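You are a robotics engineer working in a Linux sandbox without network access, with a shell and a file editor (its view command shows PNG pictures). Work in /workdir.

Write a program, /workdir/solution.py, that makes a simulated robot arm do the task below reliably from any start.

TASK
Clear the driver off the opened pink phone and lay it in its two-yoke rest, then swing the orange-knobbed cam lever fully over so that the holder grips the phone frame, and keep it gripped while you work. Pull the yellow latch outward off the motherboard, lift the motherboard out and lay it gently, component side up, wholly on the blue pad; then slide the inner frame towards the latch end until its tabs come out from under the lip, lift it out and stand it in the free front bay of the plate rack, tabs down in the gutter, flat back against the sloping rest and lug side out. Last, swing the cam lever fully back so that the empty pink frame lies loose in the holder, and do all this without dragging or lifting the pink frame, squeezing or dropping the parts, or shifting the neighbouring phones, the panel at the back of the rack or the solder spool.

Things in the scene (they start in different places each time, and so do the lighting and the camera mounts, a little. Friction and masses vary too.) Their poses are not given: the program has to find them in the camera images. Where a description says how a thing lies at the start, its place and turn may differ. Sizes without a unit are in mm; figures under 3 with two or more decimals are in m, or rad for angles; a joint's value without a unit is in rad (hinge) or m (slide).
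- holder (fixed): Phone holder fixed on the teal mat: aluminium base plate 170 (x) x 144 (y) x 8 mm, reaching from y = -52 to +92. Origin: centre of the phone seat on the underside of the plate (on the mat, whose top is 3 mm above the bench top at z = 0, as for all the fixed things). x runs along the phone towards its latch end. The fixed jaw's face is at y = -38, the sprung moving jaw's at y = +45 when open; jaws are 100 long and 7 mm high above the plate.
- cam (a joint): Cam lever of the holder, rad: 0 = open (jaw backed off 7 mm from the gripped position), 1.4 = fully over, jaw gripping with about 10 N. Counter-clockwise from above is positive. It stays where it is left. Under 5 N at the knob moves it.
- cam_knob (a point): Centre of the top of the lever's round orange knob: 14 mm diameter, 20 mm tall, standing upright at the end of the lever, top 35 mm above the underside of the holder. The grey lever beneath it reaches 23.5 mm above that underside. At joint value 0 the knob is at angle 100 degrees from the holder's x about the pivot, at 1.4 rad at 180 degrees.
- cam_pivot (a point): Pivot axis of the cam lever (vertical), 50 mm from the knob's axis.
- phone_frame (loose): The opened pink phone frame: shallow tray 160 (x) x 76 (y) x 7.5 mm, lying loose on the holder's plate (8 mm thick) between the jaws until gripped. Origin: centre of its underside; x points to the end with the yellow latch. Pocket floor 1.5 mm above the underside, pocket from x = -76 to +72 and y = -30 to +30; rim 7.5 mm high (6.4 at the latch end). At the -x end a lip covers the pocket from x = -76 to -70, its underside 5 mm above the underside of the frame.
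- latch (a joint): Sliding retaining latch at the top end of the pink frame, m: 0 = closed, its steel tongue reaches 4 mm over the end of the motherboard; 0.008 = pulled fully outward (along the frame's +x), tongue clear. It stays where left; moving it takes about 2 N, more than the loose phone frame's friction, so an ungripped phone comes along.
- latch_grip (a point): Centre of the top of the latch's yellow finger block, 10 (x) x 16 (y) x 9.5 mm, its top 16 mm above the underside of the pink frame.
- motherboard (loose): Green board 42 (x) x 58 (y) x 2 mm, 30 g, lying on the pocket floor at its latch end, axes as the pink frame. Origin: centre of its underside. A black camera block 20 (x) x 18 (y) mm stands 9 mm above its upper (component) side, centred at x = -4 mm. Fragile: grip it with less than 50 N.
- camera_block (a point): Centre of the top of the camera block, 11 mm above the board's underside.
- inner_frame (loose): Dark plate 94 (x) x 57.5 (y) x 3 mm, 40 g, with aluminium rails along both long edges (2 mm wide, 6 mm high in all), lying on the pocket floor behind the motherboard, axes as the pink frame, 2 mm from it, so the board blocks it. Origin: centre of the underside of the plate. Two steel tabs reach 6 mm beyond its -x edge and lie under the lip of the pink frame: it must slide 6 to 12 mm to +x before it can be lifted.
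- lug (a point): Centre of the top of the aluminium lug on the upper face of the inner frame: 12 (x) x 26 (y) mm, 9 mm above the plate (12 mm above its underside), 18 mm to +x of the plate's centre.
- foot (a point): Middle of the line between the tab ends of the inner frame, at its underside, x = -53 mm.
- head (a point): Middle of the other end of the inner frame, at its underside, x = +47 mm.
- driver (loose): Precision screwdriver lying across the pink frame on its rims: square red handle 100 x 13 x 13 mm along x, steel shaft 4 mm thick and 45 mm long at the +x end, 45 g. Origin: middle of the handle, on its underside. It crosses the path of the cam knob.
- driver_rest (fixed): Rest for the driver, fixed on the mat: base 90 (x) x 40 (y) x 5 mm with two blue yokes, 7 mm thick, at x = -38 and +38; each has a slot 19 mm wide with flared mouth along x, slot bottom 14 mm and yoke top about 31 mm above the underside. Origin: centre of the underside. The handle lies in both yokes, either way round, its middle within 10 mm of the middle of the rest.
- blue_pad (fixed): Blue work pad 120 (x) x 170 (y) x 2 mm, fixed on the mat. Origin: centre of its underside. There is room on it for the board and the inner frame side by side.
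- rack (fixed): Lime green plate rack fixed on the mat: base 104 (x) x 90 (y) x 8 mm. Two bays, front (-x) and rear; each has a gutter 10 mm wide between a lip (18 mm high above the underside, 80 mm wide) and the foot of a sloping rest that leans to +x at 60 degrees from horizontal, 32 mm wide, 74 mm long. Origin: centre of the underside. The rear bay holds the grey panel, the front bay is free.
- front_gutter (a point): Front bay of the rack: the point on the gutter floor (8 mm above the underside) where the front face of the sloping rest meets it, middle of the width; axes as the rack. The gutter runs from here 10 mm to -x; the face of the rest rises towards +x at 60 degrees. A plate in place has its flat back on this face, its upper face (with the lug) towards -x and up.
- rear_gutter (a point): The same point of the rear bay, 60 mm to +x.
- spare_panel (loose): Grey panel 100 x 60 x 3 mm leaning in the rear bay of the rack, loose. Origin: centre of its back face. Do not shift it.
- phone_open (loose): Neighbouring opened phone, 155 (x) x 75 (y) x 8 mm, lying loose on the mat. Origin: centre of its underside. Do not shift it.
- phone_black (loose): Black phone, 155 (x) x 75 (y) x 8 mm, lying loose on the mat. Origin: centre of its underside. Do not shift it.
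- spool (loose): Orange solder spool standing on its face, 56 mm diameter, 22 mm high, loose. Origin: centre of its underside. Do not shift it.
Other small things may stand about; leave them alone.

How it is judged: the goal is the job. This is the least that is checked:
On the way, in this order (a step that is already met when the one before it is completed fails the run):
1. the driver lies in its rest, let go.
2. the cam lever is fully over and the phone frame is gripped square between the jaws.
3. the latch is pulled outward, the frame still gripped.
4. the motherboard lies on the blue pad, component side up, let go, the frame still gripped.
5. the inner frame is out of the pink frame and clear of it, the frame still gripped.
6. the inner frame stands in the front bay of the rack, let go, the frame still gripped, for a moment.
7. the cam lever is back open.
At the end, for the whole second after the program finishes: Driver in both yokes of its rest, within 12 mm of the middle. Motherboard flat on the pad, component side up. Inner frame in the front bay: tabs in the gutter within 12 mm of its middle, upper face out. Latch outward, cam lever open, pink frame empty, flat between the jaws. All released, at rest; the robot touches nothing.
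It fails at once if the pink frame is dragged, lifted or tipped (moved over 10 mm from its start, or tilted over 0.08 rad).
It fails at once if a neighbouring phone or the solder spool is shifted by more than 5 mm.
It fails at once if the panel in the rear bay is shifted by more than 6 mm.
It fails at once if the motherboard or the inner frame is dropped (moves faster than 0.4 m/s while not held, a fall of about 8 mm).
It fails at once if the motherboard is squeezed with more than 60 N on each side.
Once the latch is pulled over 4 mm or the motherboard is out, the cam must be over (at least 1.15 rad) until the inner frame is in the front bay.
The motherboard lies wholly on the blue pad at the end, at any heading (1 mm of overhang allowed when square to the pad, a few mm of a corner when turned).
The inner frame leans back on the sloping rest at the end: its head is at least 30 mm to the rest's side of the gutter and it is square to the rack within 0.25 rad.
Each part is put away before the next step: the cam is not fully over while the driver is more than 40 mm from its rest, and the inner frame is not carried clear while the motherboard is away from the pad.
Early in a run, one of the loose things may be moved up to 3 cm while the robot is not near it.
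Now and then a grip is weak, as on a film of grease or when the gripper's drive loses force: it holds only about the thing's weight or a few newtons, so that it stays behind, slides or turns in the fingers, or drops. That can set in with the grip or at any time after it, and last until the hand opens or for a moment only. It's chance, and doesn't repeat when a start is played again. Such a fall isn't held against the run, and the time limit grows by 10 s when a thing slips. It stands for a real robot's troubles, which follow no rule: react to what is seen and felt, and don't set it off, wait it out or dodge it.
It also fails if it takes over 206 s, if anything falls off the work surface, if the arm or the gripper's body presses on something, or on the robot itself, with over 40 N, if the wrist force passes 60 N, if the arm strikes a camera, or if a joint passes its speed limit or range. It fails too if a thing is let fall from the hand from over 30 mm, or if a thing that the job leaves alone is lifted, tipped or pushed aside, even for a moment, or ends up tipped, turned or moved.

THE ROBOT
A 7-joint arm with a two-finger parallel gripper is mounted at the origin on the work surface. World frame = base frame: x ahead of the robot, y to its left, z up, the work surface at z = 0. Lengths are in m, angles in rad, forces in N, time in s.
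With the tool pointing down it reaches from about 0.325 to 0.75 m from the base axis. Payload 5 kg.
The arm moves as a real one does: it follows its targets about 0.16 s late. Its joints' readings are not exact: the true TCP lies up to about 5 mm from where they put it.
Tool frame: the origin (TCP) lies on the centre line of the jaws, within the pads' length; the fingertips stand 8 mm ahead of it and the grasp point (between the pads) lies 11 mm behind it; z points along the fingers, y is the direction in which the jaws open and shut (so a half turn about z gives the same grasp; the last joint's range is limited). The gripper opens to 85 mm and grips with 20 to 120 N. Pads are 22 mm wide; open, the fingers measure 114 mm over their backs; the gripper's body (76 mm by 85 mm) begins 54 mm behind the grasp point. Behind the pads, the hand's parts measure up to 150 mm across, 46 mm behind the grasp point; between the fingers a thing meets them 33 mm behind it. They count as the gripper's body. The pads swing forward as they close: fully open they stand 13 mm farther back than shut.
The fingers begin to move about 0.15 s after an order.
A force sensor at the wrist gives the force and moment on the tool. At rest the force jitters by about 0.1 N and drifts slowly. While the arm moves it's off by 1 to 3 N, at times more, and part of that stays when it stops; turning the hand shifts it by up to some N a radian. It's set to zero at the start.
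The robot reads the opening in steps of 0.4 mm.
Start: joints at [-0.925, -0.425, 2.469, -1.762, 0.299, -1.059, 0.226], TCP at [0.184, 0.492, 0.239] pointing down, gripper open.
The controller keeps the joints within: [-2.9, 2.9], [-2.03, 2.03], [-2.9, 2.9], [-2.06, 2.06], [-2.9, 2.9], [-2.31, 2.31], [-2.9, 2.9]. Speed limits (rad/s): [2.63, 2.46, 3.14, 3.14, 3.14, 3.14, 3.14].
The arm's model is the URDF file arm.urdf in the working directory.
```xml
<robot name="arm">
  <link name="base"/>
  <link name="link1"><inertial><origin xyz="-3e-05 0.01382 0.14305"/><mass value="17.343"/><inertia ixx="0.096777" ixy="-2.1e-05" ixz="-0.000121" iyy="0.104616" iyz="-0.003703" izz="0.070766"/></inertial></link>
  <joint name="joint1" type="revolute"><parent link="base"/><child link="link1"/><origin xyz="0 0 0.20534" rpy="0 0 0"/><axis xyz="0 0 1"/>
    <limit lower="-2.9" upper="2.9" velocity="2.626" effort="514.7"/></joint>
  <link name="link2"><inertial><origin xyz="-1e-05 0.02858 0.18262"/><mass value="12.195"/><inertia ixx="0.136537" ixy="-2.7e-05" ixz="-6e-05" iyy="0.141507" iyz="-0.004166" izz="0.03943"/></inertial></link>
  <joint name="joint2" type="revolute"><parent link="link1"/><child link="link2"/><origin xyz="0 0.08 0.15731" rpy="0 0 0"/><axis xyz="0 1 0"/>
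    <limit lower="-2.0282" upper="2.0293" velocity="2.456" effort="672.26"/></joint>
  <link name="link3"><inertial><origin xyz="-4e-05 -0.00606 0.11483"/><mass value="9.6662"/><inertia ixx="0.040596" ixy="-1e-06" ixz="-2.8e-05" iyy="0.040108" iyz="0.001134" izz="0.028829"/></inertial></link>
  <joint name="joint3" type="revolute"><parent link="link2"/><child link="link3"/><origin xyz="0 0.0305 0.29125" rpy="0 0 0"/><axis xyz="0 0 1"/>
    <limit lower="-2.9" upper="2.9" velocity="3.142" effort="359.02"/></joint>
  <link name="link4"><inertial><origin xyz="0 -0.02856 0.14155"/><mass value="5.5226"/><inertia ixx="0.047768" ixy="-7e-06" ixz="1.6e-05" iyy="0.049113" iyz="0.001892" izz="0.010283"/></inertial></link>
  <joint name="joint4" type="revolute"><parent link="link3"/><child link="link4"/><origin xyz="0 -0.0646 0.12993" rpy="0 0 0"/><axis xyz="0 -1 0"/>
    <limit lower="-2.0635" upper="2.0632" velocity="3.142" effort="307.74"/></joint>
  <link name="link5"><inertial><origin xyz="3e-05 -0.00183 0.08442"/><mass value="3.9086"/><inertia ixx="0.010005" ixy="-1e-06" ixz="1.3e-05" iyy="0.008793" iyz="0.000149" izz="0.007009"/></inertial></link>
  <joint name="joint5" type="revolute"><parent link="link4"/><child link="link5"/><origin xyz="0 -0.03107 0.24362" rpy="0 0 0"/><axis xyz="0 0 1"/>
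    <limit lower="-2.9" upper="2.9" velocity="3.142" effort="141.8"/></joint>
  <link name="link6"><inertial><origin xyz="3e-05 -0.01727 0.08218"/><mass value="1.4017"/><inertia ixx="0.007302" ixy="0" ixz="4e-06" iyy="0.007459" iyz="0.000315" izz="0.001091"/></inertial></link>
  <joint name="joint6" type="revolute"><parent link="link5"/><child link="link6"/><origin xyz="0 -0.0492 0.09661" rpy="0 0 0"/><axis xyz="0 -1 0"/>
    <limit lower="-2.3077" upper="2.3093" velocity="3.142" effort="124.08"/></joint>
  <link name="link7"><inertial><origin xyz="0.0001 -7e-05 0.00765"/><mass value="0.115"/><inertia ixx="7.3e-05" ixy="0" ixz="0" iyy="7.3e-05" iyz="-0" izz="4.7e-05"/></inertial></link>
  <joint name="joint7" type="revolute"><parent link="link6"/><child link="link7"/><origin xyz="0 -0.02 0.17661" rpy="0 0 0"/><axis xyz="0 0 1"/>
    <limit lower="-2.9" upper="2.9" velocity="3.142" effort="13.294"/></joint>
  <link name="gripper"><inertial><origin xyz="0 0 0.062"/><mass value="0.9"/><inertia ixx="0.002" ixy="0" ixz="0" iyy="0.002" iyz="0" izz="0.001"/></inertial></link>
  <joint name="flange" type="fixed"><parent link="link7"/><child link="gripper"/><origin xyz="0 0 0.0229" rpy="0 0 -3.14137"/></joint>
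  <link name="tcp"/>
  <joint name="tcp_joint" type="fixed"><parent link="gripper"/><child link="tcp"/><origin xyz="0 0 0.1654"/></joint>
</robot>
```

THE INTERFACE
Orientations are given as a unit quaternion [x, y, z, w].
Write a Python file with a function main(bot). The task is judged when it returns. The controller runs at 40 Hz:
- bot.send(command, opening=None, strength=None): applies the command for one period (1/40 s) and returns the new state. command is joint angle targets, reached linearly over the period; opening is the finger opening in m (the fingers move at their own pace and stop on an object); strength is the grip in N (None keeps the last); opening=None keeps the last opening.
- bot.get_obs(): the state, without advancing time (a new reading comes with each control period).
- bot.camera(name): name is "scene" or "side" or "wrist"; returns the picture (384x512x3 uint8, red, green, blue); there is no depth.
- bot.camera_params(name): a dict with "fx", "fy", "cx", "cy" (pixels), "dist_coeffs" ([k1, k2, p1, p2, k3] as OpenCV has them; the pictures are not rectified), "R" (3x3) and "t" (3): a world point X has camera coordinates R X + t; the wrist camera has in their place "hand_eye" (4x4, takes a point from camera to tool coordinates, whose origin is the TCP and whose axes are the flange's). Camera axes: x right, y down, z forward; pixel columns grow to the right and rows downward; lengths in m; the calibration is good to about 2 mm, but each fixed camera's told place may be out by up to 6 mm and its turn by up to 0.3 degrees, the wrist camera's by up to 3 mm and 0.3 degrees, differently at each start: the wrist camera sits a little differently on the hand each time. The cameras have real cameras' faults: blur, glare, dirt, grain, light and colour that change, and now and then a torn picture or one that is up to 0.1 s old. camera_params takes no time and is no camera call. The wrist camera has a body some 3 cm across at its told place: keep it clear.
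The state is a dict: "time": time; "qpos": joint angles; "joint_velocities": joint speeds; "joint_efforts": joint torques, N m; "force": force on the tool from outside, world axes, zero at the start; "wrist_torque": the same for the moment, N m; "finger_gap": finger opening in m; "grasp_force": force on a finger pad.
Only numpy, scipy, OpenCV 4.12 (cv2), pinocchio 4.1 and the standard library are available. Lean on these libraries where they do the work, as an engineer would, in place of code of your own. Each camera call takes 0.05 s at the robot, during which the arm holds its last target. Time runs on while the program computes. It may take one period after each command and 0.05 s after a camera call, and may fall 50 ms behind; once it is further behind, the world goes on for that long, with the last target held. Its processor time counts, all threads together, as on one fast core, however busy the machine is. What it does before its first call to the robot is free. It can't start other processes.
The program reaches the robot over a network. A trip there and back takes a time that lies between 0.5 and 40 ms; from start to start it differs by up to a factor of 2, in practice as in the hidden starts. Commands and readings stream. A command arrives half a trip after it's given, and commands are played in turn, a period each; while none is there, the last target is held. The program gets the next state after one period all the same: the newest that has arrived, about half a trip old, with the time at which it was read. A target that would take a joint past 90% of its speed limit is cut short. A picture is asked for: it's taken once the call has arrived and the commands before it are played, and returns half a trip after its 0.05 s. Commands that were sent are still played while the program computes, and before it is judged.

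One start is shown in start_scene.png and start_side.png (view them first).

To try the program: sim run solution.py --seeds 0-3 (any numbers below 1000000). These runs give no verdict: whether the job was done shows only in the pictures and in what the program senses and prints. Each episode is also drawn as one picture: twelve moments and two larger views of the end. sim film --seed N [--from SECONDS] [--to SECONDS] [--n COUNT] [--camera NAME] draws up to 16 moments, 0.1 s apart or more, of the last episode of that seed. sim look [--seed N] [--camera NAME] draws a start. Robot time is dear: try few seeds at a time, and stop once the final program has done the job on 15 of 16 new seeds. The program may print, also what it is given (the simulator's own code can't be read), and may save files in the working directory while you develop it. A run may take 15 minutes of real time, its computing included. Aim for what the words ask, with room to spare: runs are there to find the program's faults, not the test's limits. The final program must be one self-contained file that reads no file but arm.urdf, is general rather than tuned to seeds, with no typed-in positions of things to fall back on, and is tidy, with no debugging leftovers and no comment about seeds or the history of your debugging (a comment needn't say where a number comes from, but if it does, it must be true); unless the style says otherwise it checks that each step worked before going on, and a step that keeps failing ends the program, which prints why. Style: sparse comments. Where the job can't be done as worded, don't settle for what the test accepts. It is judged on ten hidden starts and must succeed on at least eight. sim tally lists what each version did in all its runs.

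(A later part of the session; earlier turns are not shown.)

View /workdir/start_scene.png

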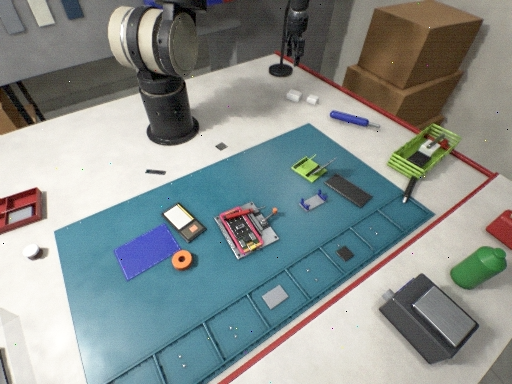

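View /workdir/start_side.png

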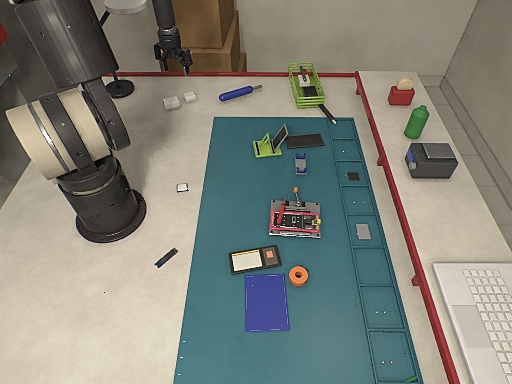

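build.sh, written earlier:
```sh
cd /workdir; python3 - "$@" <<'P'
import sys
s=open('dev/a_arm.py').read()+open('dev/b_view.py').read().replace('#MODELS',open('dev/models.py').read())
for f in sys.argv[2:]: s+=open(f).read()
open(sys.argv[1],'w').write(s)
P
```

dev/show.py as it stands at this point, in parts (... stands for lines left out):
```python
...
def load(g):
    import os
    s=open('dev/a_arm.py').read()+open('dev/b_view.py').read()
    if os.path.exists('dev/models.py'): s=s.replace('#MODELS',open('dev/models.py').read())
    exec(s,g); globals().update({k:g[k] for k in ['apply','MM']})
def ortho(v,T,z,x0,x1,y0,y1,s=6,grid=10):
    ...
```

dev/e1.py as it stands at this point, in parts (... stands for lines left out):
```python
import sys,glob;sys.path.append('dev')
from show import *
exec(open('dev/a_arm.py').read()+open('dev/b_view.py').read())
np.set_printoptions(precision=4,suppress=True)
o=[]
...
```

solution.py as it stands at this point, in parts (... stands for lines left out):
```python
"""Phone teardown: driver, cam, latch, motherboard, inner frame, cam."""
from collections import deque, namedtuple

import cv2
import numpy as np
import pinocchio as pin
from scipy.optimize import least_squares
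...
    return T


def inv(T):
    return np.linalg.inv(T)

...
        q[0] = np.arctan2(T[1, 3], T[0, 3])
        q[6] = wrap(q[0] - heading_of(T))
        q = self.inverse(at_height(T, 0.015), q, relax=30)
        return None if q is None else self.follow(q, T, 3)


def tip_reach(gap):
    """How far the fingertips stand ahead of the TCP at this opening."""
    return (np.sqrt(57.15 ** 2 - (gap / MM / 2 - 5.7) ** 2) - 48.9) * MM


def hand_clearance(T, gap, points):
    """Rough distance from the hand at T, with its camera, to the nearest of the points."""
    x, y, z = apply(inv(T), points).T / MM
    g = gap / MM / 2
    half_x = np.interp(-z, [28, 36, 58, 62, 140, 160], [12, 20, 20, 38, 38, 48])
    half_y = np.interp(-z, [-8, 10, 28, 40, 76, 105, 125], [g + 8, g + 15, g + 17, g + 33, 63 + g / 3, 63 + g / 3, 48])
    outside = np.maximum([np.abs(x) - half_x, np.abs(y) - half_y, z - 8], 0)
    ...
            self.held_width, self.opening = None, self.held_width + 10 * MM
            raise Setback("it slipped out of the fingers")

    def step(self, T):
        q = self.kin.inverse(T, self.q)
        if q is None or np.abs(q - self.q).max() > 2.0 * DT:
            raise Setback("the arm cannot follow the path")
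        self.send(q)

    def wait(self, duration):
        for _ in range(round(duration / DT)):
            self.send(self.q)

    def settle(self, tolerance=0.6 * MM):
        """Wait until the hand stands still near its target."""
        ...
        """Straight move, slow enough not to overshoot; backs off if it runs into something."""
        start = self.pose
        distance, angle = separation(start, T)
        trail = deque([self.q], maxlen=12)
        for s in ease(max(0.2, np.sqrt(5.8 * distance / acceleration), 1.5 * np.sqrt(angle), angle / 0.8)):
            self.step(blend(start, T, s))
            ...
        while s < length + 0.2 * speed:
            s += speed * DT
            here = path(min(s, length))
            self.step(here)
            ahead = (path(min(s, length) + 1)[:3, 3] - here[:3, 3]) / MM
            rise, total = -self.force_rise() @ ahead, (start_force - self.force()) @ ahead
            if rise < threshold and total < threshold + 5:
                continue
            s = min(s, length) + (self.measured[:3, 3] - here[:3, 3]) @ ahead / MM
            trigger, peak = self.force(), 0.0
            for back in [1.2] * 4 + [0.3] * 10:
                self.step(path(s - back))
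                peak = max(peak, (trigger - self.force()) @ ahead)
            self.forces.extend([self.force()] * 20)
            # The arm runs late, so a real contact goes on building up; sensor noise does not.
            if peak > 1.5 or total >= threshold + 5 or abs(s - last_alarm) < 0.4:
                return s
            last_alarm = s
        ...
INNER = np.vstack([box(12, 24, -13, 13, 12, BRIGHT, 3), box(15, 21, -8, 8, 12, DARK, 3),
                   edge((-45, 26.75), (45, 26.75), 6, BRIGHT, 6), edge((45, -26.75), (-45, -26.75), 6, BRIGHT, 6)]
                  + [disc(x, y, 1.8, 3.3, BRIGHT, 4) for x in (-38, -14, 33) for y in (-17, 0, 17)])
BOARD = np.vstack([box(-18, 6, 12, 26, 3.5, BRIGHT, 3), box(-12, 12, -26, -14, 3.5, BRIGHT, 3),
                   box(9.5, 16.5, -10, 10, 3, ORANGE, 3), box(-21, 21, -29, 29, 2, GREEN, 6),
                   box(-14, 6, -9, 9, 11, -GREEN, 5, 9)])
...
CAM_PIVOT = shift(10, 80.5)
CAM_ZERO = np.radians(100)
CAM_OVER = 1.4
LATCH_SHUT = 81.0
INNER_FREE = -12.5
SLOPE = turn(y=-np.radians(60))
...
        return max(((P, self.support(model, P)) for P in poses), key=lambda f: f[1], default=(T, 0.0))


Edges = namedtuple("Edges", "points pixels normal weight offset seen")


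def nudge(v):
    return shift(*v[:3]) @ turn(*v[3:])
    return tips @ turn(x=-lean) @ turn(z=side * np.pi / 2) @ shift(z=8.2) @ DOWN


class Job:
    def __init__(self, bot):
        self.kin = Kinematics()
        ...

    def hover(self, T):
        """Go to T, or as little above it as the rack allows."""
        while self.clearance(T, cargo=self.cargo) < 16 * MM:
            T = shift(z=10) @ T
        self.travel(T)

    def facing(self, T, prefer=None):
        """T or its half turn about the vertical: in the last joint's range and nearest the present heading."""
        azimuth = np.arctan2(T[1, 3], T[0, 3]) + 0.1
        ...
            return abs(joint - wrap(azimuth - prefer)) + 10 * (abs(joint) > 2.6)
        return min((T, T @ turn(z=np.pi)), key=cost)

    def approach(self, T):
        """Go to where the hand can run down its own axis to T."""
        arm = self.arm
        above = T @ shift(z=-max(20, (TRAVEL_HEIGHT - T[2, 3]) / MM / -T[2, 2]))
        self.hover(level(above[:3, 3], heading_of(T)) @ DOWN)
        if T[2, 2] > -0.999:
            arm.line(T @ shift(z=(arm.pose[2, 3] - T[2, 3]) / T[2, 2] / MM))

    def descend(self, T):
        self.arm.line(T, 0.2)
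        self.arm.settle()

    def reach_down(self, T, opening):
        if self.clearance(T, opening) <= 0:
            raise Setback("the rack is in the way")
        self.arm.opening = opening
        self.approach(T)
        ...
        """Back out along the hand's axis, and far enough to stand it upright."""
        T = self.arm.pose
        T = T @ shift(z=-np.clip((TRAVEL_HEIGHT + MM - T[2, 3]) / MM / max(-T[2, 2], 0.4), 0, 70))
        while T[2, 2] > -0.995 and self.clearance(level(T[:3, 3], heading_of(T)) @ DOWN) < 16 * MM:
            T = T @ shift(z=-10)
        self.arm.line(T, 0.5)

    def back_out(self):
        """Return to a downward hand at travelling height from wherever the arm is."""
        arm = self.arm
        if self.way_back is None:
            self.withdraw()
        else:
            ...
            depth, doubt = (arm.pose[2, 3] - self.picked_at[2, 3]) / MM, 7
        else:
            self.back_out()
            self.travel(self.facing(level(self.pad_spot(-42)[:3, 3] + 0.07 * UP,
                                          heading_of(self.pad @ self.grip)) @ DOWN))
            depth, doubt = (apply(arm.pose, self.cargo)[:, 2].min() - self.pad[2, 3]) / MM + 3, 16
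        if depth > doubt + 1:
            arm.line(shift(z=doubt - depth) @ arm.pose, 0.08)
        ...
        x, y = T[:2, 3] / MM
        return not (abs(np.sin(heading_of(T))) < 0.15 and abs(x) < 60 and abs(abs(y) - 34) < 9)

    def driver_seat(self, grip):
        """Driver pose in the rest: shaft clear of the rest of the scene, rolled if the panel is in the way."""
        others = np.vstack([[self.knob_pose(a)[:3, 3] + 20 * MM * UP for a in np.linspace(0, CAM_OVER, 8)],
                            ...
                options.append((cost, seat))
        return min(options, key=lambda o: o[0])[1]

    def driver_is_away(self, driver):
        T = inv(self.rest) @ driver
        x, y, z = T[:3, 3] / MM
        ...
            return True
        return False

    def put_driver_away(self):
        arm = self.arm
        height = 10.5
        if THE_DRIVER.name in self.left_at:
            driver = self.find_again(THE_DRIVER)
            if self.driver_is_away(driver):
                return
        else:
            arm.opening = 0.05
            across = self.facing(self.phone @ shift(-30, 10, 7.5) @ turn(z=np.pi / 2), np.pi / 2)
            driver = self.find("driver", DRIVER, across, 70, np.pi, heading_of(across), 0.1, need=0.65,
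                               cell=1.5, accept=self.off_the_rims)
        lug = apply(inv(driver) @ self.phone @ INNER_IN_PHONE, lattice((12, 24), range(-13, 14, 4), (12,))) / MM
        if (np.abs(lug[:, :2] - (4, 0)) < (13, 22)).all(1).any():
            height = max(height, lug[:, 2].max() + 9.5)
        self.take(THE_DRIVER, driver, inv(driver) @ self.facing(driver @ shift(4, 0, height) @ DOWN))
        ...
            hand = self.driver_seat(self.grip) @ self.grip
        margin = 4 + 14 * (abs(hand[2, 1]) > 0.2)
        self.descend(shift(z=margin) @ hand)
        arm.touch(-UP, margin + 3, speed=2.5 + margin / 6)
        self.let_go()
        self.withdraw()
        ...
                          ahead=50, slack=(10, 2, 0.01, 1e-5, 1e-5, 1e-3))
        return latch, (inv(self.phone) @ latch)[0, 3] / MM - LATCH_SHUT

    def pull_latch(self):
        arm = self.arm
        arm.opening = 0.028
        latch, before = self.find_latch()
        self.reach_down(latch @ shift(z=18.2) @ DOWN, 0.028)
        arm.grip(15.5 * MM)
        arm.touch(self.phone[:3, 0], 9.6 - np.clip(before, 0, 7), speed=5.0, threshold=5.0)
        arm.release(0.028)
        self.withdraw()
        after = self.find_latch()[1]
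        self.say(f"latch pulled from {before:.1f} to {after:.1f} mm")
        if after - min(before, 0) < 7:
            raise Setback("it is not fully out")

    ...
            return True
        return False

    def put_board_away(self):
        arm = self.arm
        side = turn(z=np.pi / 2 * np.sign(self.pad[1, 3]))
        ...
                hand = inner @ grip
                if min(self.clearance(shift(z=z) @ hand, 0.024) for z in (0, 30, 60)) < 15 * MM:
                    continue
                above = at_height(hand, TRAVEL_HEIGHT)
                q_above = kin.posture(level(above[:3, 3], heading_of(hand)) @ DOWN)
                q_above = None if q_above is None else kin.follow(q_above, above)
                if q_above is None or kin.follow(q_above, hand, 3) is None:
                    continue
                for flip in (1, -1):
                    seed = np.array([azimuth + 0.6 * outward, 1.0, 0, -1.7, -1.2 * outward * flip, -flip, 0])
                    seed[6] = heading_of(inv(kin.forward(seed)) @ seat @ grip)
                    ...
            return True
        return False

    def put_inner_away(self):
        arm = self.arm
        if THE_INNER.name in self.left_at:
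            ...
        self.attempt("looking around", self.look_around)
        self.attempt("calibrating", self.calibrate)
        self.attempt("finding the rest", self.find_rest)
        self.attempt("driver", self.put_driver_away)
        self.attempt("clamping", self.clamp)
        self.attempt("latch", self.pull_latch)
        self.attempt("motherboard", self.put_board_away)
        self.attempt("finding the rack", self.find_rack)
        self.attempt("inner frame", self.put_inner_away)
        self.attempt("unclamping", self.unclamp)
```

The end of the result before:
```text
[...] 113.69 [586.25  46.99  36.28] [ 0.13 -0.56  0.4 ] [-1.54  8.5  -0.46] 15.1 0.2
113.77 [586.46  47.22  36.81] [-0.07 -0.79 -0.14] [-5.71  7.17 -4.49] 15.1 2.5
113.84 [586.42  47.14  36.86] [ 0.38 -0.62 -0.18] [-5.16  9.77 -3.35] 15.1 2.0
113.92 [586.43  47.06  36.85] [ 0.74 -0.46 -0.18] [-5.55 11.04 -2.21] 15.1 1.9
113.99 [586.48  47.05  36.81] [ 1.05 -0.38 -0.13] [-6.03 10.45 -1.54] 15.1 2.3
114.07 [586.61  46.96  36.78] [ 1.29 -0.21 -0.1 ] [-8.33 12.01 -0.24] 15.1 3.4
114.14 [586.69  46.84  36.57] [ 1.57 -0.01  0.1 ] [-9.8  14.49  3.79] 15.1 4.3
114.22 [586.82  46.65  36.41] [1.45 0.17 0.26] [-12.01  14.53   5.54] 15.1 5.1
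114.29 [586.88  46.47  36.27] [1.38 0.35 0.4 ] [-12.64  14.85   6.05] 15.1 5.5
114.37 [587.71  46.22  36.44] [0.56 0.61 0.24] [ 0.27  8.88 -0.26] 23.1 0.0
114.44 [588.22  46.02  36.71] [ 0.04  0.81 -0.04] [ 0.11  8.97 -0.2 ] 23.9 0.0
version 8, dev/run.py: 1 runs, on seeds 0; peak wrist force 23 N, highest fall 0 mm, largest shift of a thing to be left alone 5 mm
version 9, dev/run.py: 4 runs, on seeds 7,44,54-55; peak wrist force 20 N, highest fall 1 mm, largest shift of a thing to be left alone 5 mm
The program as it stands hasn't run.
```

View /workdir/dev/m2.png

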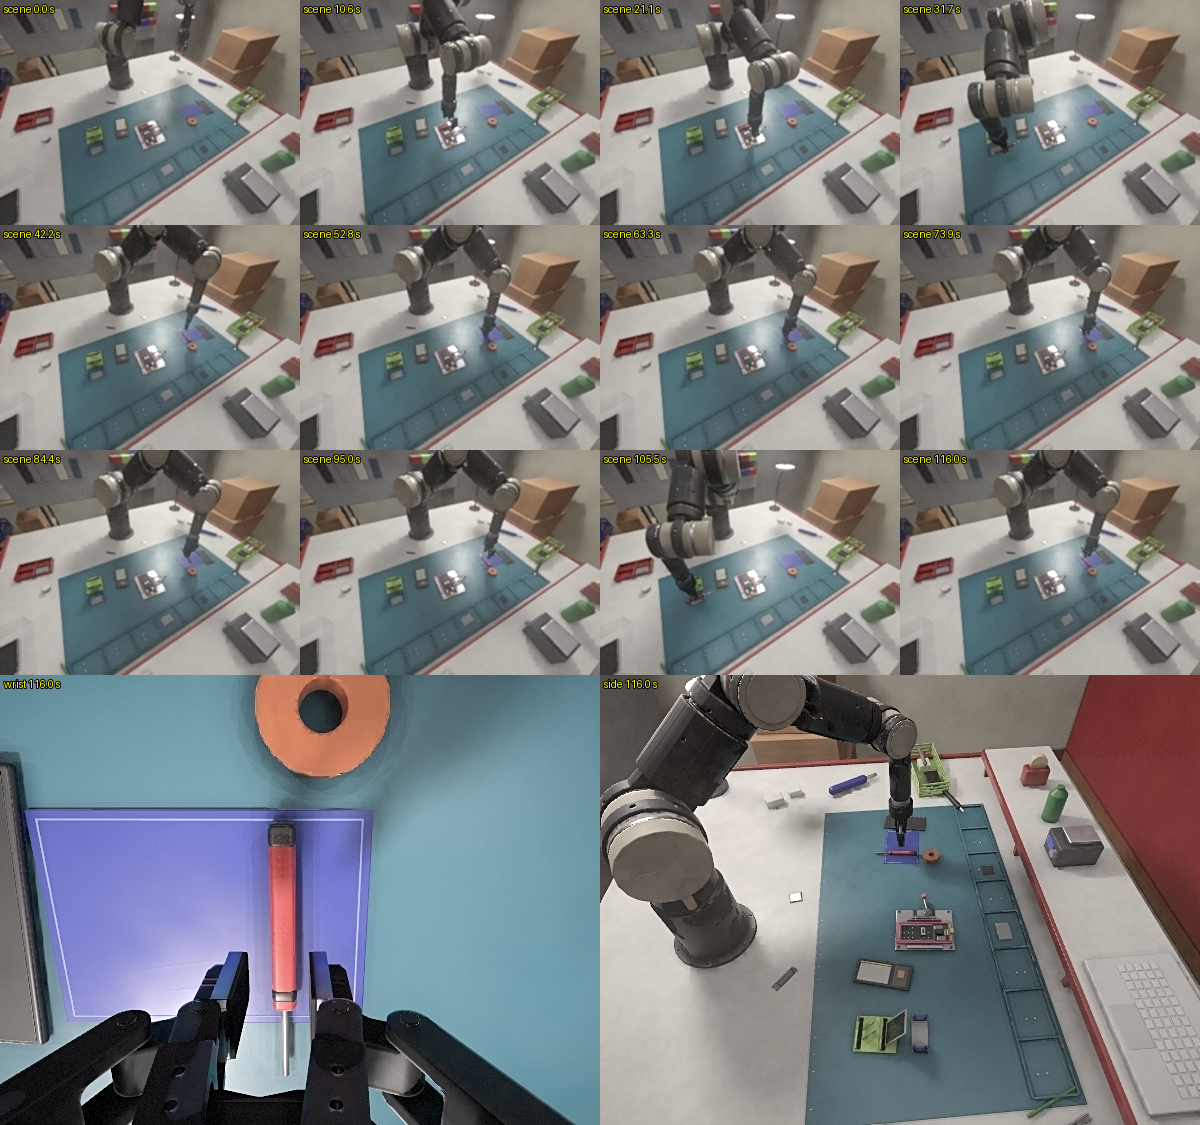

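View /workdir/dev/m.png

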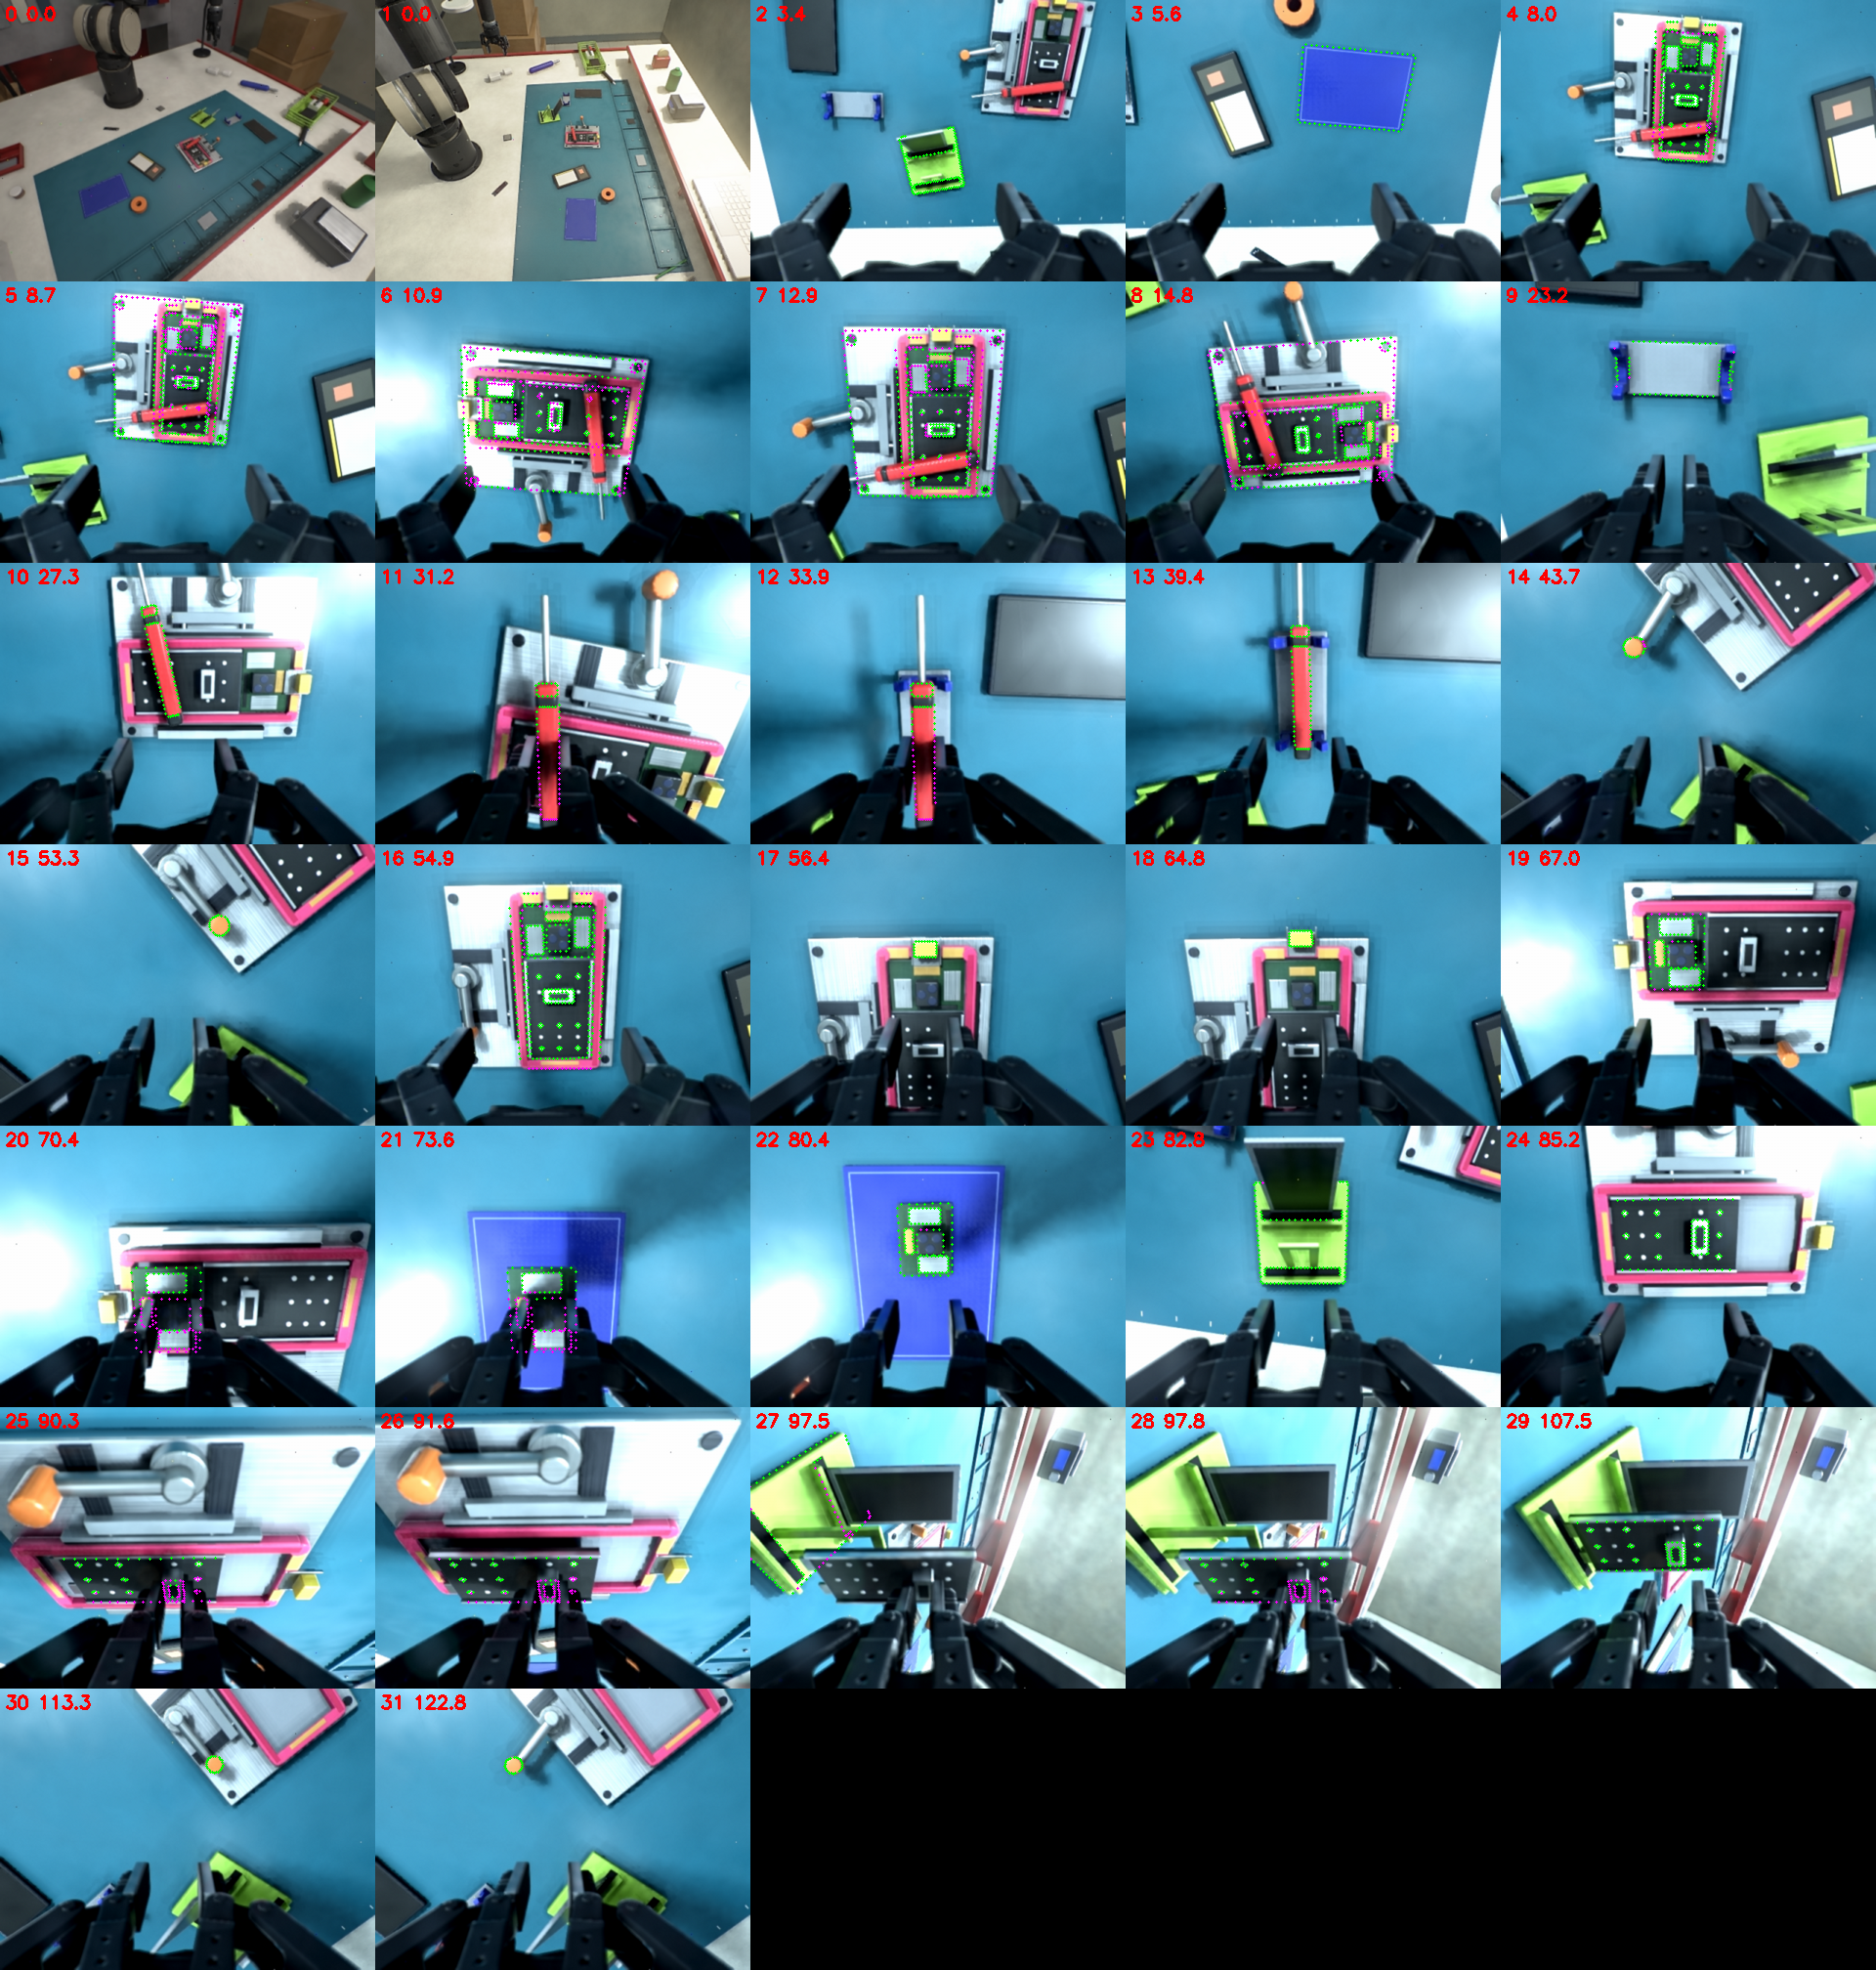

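```bash
cd /workdir; sim tally | tail -6; python3 - <<'E'
def sub(s,a,b,new):
    i=s.index(a);j=s.index(b,i) if b else len(s);return s[:i]+new+s[j:]
def rep(s,a,b):
    assert a in s,a
    return s.replace(a,b)
open('dev/ed.py','w').write('''def sub(s,a,b,new):
    i=s.index(a);j=s.index(b,i) if b else len(s);return s[:i]+new+s[j:]
def rep(s,a,b):
    assert a in s,a
    return s.replace(a,b)
''')
s=open('dev/models.py').read()
s=rep(s,"box(-12, 12, -26, -14,","box(-12, 12, -26.5, -13.5,");s=rep(s,"LATCH_SHUT = 81.0","LATCH_SHUT = 80.0")
open('dev/models.py','w').write(s)
s=open('dev/a_arm.py').read()
s=sub(s,"    half_x = np.interp","\n\n\nclass Arm",'''    half_x = np.interp(-z, [28, 36], [12, 20])
    half_y = np.interp(-z, [-8, 10, 28, 40, 76, 105, 125], [g + 8, g + 15, g + 17, g + 33, 63 + g / 3, 63 + g / 3, 44])
    fingers = np.linalg.norm(np.maximum([np.abs(x) - half_x, np.abs(y) - half_y, z - 8], 0), axis=0)
    body = np.linalg.norm(np.maximum([np.hypot(x, y) - 46, z + 62], 0), axis=0)
    camera = np.linalg.norm([x - 77, y - 8, z + 135], axis=0) - 28
    return min(fingers.min(), body.min(), camera.min()) * MM''')
s=sub(s,"            s = min(s, length) + (self.measured","            self.forces.extend",'''            late = (here[:3, 3] - self.measured[:3, 3]) @ ahead / MM
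            s = min(s, length) - late
            trigger, peak = self.force(), 0.0
            for back in [1.2] * 4 + [0.3] * 10:
                self.step(shift(*(-(late + back) * ahead)) @ here)
                peak = max(peak, (trigger - self.force()) @ ahead)
''')
s=rep(s,"abs(s - last_alarm) < 0.4","abs(s - last_alarm) < 0.7")
s=rep(s,"            self.step(here)\n","            self.step(here, catch_up=True)\n")
s=sub(s,"    def step(","    def wait(",'''    def step(self, T):
        """Send the hand to a pose close by, in more than one period if the joints need it."""
        start, q = self.q, self.kin.inverse(T, self.q)
        if q is None or np.abs(q - start).max() > 0.15:
            raise Setback("the arm cannot follow the path")
        periods = int(np.abs(q - start).max() / (1.6 * DT)) + 1
        for i in range(periods):
            self.send(joint_path(start, q, (i + 1) / periods))

''').replace(", catch_up=True","")
s=rep(s,'''        return None if q is None else self.follow(q, T, 3)
''','''        return None if q is None else self.follow(q, T, 3)

    def leaning_posture(self, T):
        """Joints for a leaning hand, reached from an upright one above it, with the elbow still bent."""
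        q = self.posture(upright(shift(z=40) @ T))
        q = None if q is None else self.follow(q, T, 4)
        return q if q is not None and q[3] < -0.3 else None
''')
s=rep(s,'''def inv(T):''','''def upright(T):
    return level(T[:3, 3], heading_of(T)) @ DOWN


def inv(T):''')
open('dev/a_arm.py','w').write(s)

s=open('dev/c_job.py').read()
s=s.replace("level(above[:3, 3], heading_of(T)) @ DOWN","upright(above)").replace("level(T[:3, 3], heading_of(T)) @ DOWN","upright(T)")
s=sub(s,"    def driver_seat(","    def driver_is_away",'''    def plan_driver(self, driver):
        """Choose the grip and the pose in the rest; the hand leans or rolls if the rack's panel is in its way."""
        others = np.vstack([[self.knob_pose(a)[:3, 3] + 20 * MM * UP for a in np.linspace(0, CAM_OVER, 8)],
                            apply(self.rack, RACK_POINTS), apply(self.spool, lattice((-20, 20), (-20, 20), (20,))),
                            apply(self.pad, lattice((-20, 20), range(-50, 51, 25), (20,)))])
        lug = apply(inv(driver) @ self.phone @ INNER_IN_PHONE, lattice((12, 24), range(-13, 14, 4), (12,))) / MM
        over_lug = (np.abs(lug[:, :2] - (4, 0)) < (13, 22)).all(1).any()
        tips = np.clip(lug[:, 2].max() + 1.3, 2.3, 8) if over_lug else 2.3
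        options = []
        for flip, half, lean, roll in product((0, np.pi), (0, np.pi), (0, 0.3, -0.3, 0.55, -0.55, 0.75, -0.75),
                                              np.arange(-4, 5) * 0.13):
            grip = (shift(4 - 6 * np.sin(lean), 0, tips + 11 * abs(np.sin(lean))) @ turn(y=lean) @ turn(z=flip)
                    @ shift(z=8.2) @ DOWN)
            axis = 14 + 6.5 * (np.cos(roll) + abs(np.sin(roll)))
            seat = self.rest @ turn(z=half) @ shift(z=axis) @ turn(x=roll) @ shift(z=-6.5)
            first, last = last_joint(driver @ grip), last_joint(seat @ grip)
            shaft_room = cdist(apply(seat, lattice((60, 80, 95), (0,), (6.5,))), others).min()
            if max(abs(first), abs(last)) < 2.7:
                options.append((max(0, 35 - shaft_room / MM) + 10 * abs(roll) + 4 * abs(lean)
                                + 0.2 * abs(last - first) + 0.1 * abs(first - self.arm.q[6]), grip, seat))
        best, most = None, 0.0
        for _, grip, seat in sorted(options, key=lambda o: o[0]):
            poses = [driver @ grip, seat @ grip, driver @ grip @ shift(z=-60), seat @ grip @ shift(z=-60)]
            room = min(self.clearance(T, 0.024) for T in poses + [shift(z=18) @ poses[1], poses[1] @ shift(z=-30)])
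            if room > most and all(self.kin.leaning_posture(T) is not None for T in poses):
                best, most = (grip, seat), room + 2 * MM
                if room > 8 * MM:
                    break
        if best is None:
            raise Failure("the hand cannot get at the driver's rest")
        return best

''')
s=rep(s,"        height = 10.5\n","")
s=sub(s,"        lug = apply(inv(driver) @ self.phone @ INNER_IN_PHONE, lattice((12, 24), range(-13, 14, 4), (12,))) / MM\n        if (np","        arm.touch(-UP, margin",'''        grip, seat = self.plan_driver(driver)
        self.take(THE_DRIVER, driver, grip)
        self.lift()
        self.approach(seat @ self.grip)
        self.check_grip()
        margin = 4 + 14 * (abs(seat[2, 1]) > 0.1)
        self.descend(shift(z=margin) @ seat @ self.grip)
''')
s=sub(s,"    def facing(","    def approach(",'''    def facing(self, T):
        """T or its half turn about its z, whichever suits the last joint better."""
        return min((T, T @ turn(z=np.pi)),
                   key=lambda P: abs(last_joint(P) - self.arm.q[6]) + 10 * (abs(last_joint(P)) > 2.6))

''')
s=sub(s,"    def approach(","    def descend(",'''    def approach(self, T):
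        """Go to where the hand can run down its own axis to T."""
        above = T @ shift(z=-max(20, (TRAVEL_HEIGHT - T[2, 3]) / MM / -T[2, 2]))
        self.hover(upright(above))
        if T[2, 2] > -0.999:
            self.arm.line(self.tilting_point(above))
            self.arm.line(above)

    def tilting_point(self, T):
        """The lowest pose straight above the leaning pose T at which the hand can stand upright."""
        while self.clearance(upright(T), cargo=self.cargo) < 16 * MM:
            T = shift(z=10) @ T
        return T

''')
s=rep(s,'''        while self.clearance(T, cargo=self.cargo) < 16 * MM:
            T = shift(z=10) @ T
        self.travel(T)''','''        self.travel(self.tilting_point(T))''').replace("tilting_point","clear_above").replace("the leaning pose T at","T at")
s=sub(s,"        while T[2, 2] > -0.995 and","\n    def back_out",'''        self.arm.line(T, 0.5)
        if T[2, 2] > -0.995:
            T = self.clear_above(T)
            self.arm.line(T, 0.5)
            self.arm.line(upright(T))
''')
s=rep(s,"self.facing(self.phone @ shift(-30, 10, 7.5) @ turn(z=np.pi / 2), np.pi / 2)","self.phone @ shift(-30, 10, 7.5) @ turn(z=np.pi / 2)")
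s=rep(s,'''class Job:''','''def last_joint(T):
    """Roughly the last joint's angle with the hand pointing down at T."""
    return wrap(np.arctan2(T[1, 3], T[0, 3]) + 0.1 - heading_of(T))


class Job:''')
s=sub(s,"        arm.touch(self.phone[:3, 0], 9.6","        arm.release(0.028)",'''        outward = self.phone[:3, 0]
        if before > 6 or arm.touch(outward, 7 - max(before, 0), speed=6.0, threshold=6.0) is None:
            arm.touch(outward, 2.8, speed=1.5)
''')
s=rep(s,"if after - min(before, 0) < 7:","if max(after, after - before) < 7.2:")
s=sub(s,"            self.travel(self.facing(level(self.pad_spot(-42)","            depth, doubt = (apply",'''            spot = self.pad_spot(0) @ turn(z=np.pi / 2) if self.part is THE_DRIVER else self.pad_spot(-42)
            hands = [spot @ turn(z=a) @ shift(*(-self.part.points.mean(0) / MM)) @ self.grip for a in (0, np.pi)]
            self.approach(min(hands, key=lambda T: abs(last_joint(T)) + 10 * (self.kin.leaning_posture(T) is None)))
''')
s=sub(s,"                above = at_height(hand, TRAVEL_HEIGHT)","                for flip in (1, -1)",'''                q_above = kin.leaning_posture(at_height(hand, TRAVEL_HEIGHT))
                if q_above is None or any(kin.leaning_posture(hand @ shift(z=z)) is None for z in (0, -50)):
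                    continue
''')
open('dev/c_job.py','w').write(s)
s=open('dev/a_arm.py').read()
s=rep(s,"namedtuple\n\nimport cv2","namedtuple\nfrom itertools import product\n\nimport cv2")
s=rep(s,"        trail = deque","        if distance + angle < 1e-5:\n            return\n        trail = deque")
open('dev/a_arm.py','w').write(s)
E
cat > dev/dry.py <<'E'
import sys,time,os;os.environ['OMP_NUM_THREADS']=os.environ['OPENBLAS_NUM_THREADS']='1';sys.path.insert(0,'.')
from solution import *
import solution as S, traceback
np.set_printoptions(precision=2,suppress=True,linewidth=190)
class Bot:
    def __init__(s): s.q=np.array([-0.925,-0.425,2.469,-1.762,0.299,-1.059,0.226]);s.t=0;s.gap=.085;s.log=[];s.w=0;s.job=None
    def get_obs(s): return dict(time=s.t,qpos=s.q,force=np.zeros(3),finger_gap=s.gap,grasp_force=30)
    def send(s,q,o,st):
        s.log.append((q,np.abs(q-s.q).max()/DT,s.gap,s.job.cargo,s.job.way_back is not None,s.step));s.q=q;s.t+=DT;s.gap=o if o else s.w;return s.get_obs()
    def camera_params(s,n): return dict(hand_eye=np.eye(4))
def rect(T,x0,x1,y0,y1): return apply(T,np.array([(x0,y0,0),(x1,y0,0),(x1,y1,0),(x0,y1,0)])*MM)[:,:2].astype(np.float32)*1000
def layout(r):
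    U=r.uniform
    while 1:
        sg=r.choice([-1,1])
        H=level([U(.46,.63),U(-.11,.14),.003],U(-.26,.26));K=level([U(.38,.58),sg*U(.19,.44),.003],U(-.26,.26))
        P=level([U(.37,.58),-sg*U(.19,.43),.003],U(-.26,.26));R=level([U(.52,.65),r.choice([-1,1])*U(.17,.38),.003],1.57+U(-.26,.26))
        rs=[rect(H,-90,95,-57,140),rect(K,-57,85,-50,50),rect(P,-62,62,-87,87),rect(R,-50,50,-22,22)]
        if np.hypot(*R[:2,3])<.72 and all(cv2.intersectConvexConvex(rs[i],rs[j])[0]<=0 for i in range(4) for j in range(i)): return H,K,P,R
def one(seed):
    r=np.random.default_rng(seed);H,K,P,R=layout(r);b=Bot();j=Job(b);b.job=j;a=j.arm;msg=[];info=[];b.step='start'
    j.holder,j.rack,j.pad,j.rest,j.phone,j.spool=H,K,P,R,H@shift(z=8),level([.6,-R[1,3],0],0)
    j.say=lambda t:None
    class V:
        def locate(s,m,T,*x,**k): return T,1
    j.view=lambda:V();j.check_grip=lambda:False;st=dict(cam=0,l=0)
    def find(name,m,g,span,ts,heading,height=.07,need=0,ahead=35,**k):
        j.look_at(g,heading,height,ahead)
        if name=='cam knob': return j.knob_pose(st['cam'])
        if name=='latch': st['l']+=1;return j.phone@shift(80+8*(st['l']>1))
        if name=='driver' and span>30: return j.phone@shift(-45,15,7.5)@turn(z=1.57+r.uniform(-.2,.2))
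        return g
    j.find=find
    def feel(path,length,speed=3,threshold=3):
        if 'clamp' in b.step: st['cam']=1.4-st['cam']
        for s in np.arange(0,length*.55,.2): a.step(path(s))
        return s
    a.feel=feel;g0=a.grip
    def grip(w): b.w=w;g0(w)
    a.grip=grip
    for n in('plan_rack','plan_driver'):
        def f(x,g=getattr(j,n),n=n):
            t=time.process_time();p=g(x);t=round(time.process_time()-t,1)
            info.append((np.arccos(-p.grip[2,2]).round(1),p.q_staged,p.lift,p.arch,t) if n=='plan_rack' else (np.arccos(-p[0][2,2]).round(2),p[1][2,1].round(2),t));return p
        setattr(j,n,f)
    try:
        a.swing(j.kin.posture(level([.52,-.25,.27],0)@DOWN));b.step='cal'
        for h in(-1.5,0,1.5): j.look_at(j.phone@shift(y=10),heading_of(H)+h,.11,0)
        j.reach_down(j.facing(H@shift(62,68,25)@turn(z=np.pi/2)@DOWN),.012);j.withdraw()
        for n in['find_rest','put_driver_away','clamp','pull_latch','put_board_away','find_rack','put_inner_away','unclamp']:
            b.step=n;getattr(j,n)()
    except (Setback,Failure) as e: msg.append(f'{b.step}: {e} '+' '.join(f.name for f in traceback.extract_tb(e.__traceback__)[2:]))
    c=(1,'');sc=1;kin=j.kin;lo=1
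    for q,v,gap,cargo,rk,stp in b.log[::3]:
        T=kin.forward(q);c=min(c,(j.clearance(T,gap,None if rk else cargo)+(.004 if rk else 0),stp))
        o=[kin.data.oMi[i].translation for i in range(1,8)];hand=np.array([T[:3,3]-d*T[:3,2] for d in(0,.1,.2,.3,.365)]+[o[4]])
        sh=o[1]+kin.data.oMi[2].rotation[:,1]*.05
        sc=min(sc,cdist(hand,[(0,0,.05),(0,0,.15),(0,0,.25),(0,0,.36),sh]).min());lo=min(lo,o[3][2],o[4][2],o[5][2],o[2][2])
    return seed,msg,round(c[0]*1e3),c[1],round(sc,2),round(lo,2),round(max(l[1] for l in b.log),1),round(b.t),np.r_[H[:2,3],K[:2,3],heading_of(K),R[:2,3]],info
if __name__=='__main__':
    from multiprocessing import Pool
    res=Pool(4).map(one,range(int(sys.argv[1])))
    for x in res:
        if x[1] or x[2]<6 or x[4]<.25 or x[5]<.2 or x[0]<12: print(*[str(y).replace('np.float64','').replace('array','') for y in x])
    print('fails',sum(bool(x[1]) for x in res),'vmax',max(x[6] for x in res),'t',np.percentile([x[7] for x in res],[50,100]))
E
sh dev/build.sh solution.py dev/c_job.py; time python3 dev/dry.py 300
```

```text
version 5, dev/run.py: 1 runs, on seeds 0; peak wrist force 27 N, highest fall 0 mm, largest shift of a thing to be left alone 0 mm
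version 6, dev/run.py: 1 runs, on seeds 0; peak wrist force 15 N, highest fall 0 mm, largest shift of a thing to be left alone 5 mm
version 7, dev/run.py: 1 runs, on seeds 0; peak wrist force 17 N, highest fall 0 mm, largest shift of a thing to be left alone 0 mm
version 8, dev/run.py: 1 runs, on seeds 0; peak wrist force 23 N, highest fall 0 mm, largest shift of a thing to be left alone 5 mm
version 9, dev/run.py: 4 runs, on seeds 7,44,54-55; peak wrist force 20 N, highest fall 1 mm, largest shift of a thing to be left alone 5 mm
The program as it stands hasn't run.
0 [] 8 put_inner_away 0.42 0.27 2.0 77 [ 0.51 -0.1   0.54  0.42  0.06  0.63  0.17] [((0.0), (0.0), 0.0), ((0.0), ([ 1.08,  0.9 , -0.01, -1.68,  1.41,  0.84, -2.22]), 0.18, 0.45, 0.2)]
1 [] 8 put_inner_away 0.37 0.27 2.0 79 [ 0.62 -0.07  0.44 -0.3   0.17  0.62  0.28] [((0.0), (0.0), 0.0), ((0.0), ([-1.16,  0.89, -0.17, -1.89,  1.54, -1.16, -1.16]), 0.18, 0.45, 0.2)]
2 [] 8 put_inner_away 0.42 0.27 2.0 75 [ 0.51  0.09  0.5   0.37 -0.16  0.59 -0.2 ] [((0.0), (0.0), 0.0), ((0.0), ([ 1.14,  0.9 ,  0.01, -1.66,  1.66,  1.  ,  0.89]), 0.18, 0.3, 0.2)]
3 [] 0 clamp 0.38 0.27 2.0 80 [ 0.5   0.09  0.4   0.3  -0.01  0.57 -0.28] [((0.0), (0.0), 0.0), ((0.2), ([ 1.38,  0.88, -0.11, -1.88,  1.8 ,  1.02,  1.01]), 0.18, 0.45, 0.2)]
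4 [] 10 put_inner_away 0.4 0.27 2.0 80 [ 0.63 -0.02  0.57 -0.23  0.06  0.54  0.27] [((0.0), (0.0), 0.0), ((0.2), ([-0.99,  0.86,  0.03, -1.84,  1.6 , -0.96, -0.95]), 0.18, 0.3, 0.2)]
5 [] 10 put_inner_away 0.38 0.24 2.0 78 [ 0.6   0.02  0.39  0.29 -0.05  0.6   0.22] [((0.0), (0.0), 0.0), ((0.4), ([ 1.73,  1.13, -0.43, -1.93, -0.85, -0.83,  0.97]), 0.18, 0.3, 0.3)]
6 [] 8 put_inner_away 0.42 0.27 2.0 76 [ 0.6   0.09  0.42  0.4  -0.04  0.58  0.33] [((0.0), (0.0), 0.0), ((0.0), ([ 1.31,  0.88,  0.  , -1.78,  1.65,  1.01,  1.  ]), 0.18, 0.3, 0.2)]
7 [] 8 put_inner_away 0.32 0.26 2.0 74 [ 0.55  0.03  0.54  0.35  0.25  0.53 -0.18] [((0.0), (0.0), 0.0), ((0.0), ([ 1.28,  1.03, -0.38, -2.  ,  0.74,  0.72,  1.74]), 0.18, 0.45, 0.2)]
8 [] 8 put_inner_away 0.36 0.27 2.0 74 [ 0.63 -0.03  0.55  0.29 -0.03  0.55 -0.22] [((0.0), (0.0), 0.0), ((0.0), ([ 1.1 ,  0.91, -0.19, -1.89,  1.24,  0.76,  1.26]), 0.18, 0.45, 0.2)]
9 [] 8 put_inner_away 0.38 0.27 2.0 77 [ 0.52  0.05  0.4   0.42  0.14  0.6  -0.23] [((0.0), (0.0), 0.0), ((0.0), ([ 1.43,  0.87, -0.09, -1.88,  1.51,  0.9 , -2.02]), 0.18, 0.45, 0.2)]
10 [] 10 put_inner_away 0.38 0.26 2.0 80 [ 0.6  -0.02  0.49 -0.24 -0.09  0.61 -0.28] [((0.0), (-0.26), 0.1), ((0.4), ([-1.12,  0.89, -0.02, -1.86,  1.45, -1.12, -0.92]), 0.1, 0.12, 0.2)]
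11 [] 8 put_inner_away 0.35 0.27 2.0 81 [ 0.54  0.04  0.41 -0.42 -0.22  0.57 -0.28] [((0.0), (0.0), 0.0), ((0.0), ([-1.22,  0.91, -0.25, -1.92,  1.82, -1.13,  2.  ]), 0.18, 0.45, 0.2)]
22 [] 0 clamp 0.37 0.23 2.0 80 [ 0.5   0.09  0.4   0.28  0.22  0.59 -0.31] [((0.0), (0.0), 0.0), ((0.6), ([ 1.82,  1.24, -0.54, -1.96, -0.85, -0.71,  0.9 ]), 0.14, 0.2, 0.3)]
24 [] 5 put_driver_away 0.42 0.27 2.0 82 [ 0.53  0.03  0.49 -0.33  0.19  0.61 -0.26] [((0.3), (0.0), 0.0), ((0.0), ([-1.2 ,  0.88,  0.02, -1.76,  1.44, -1.01, -0.98]), 0.18, 0.3, 0.2)]
25 ['put_inner_away: the arm cannot reach the front bay f plan_rack'] 41 find_rack 0.39 0.38 2.0 48 [ 0.46 -0.06  0.38  0.24  0.26  0.62 -0.36] [((0.0), (0.0), 0.0)]
39 [] 1 put_driver_away 0.42 0.27 2.0 80 [ 0.55 -0.08  0.5   0.39 -0.18  0.62  0.31] [((0.0), (0.0), 0.0), ((0.0), ([ 1.15,  0.92,  0.01, -1.6 ,  1.72,  1.03,  0.85]), 0.18, 0.45, 0.2)]
56 [] 3 clamp 0.38 0.23 2.0 80 [ 0.6   0.14  0.42  0.26  0.11  0.55 -0.3 ] [((0.0), (0.0), 0.0), ((0.6), ([ 1.66,  1.17, -0.43, -1.93, -0.91, -0.85,  0.93]), 0.18, 0.3, 0.2)]
73 ['put_inner_away: the arm cannot reach the front bay f plan_rack'] 43 find_rack 0.4 0.38 2.0 47 [ 0.51 -0.04  0.42  0.2   0.18  0.53 -0.19] [((0.0), (0.0), 0.0)]
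80 ['put_driver_away: the arm cannot follow the path withdraw line step'] 16 find_rest 0.41 0.39 2.0 24 [ 0.46 -0.1   0.5   0.25  0.07  0.63  0.23] [((0.0), (0.26), 0.1)]
126 [] 0 put_driver_away 0.39 0.27 2.0 78 [ 0.49 -0.04  0.52 -0.31  0.11  0.64 -0.23] [((0.0), (0.0), 0.0), ((0.0), ([-1.11,  0.86,  0.  , -1.86,  1.65, -0.95, -1.08]), 0.14, 0.2, 0.1)]
138 [] 4 put_driver_away 0.37 0.27 2.0 77 [0.59 0.03 0.55 0.34 0.08 0.57 0.23] [((0.0), (0.0), 0.0), ((0.0), ([ 1.09,  0.9 , -0.13, -1.88,  1.16,  0.77, -1.91]), 0.18, 0.45, 0.1)]
265 [] 0 put_driver_away 0.42 0.27 2.0 78 [ 0.54 -0.08  0.45 -0.34  0.26  0.56 -0.25] [((0.0), (0.0), 0.0), ((0.0), ([-1.27,  0.89,  0.01, -1.72,  1.32, -1.09, -0.96]), 0.18, 0.3, 0.2)]
295 [] -2 put_driver_away 0.4 0.27 2.0 76 [ 0.53 -0.04  0.56  0.28 -0.15  0.52  0.17] [((0.0), (0.0), 0.0), ((0.0), ([ 0.97,  0.87, -0.01, -1.83,  1.4 ,  0.9 , -2.08]), 0.18, 0.3, 0.1)]
fails 3 vmax 2.0 t [77. 85.]

real	1m1.549s
user	3m50.993s
sys	0m0.487s
```

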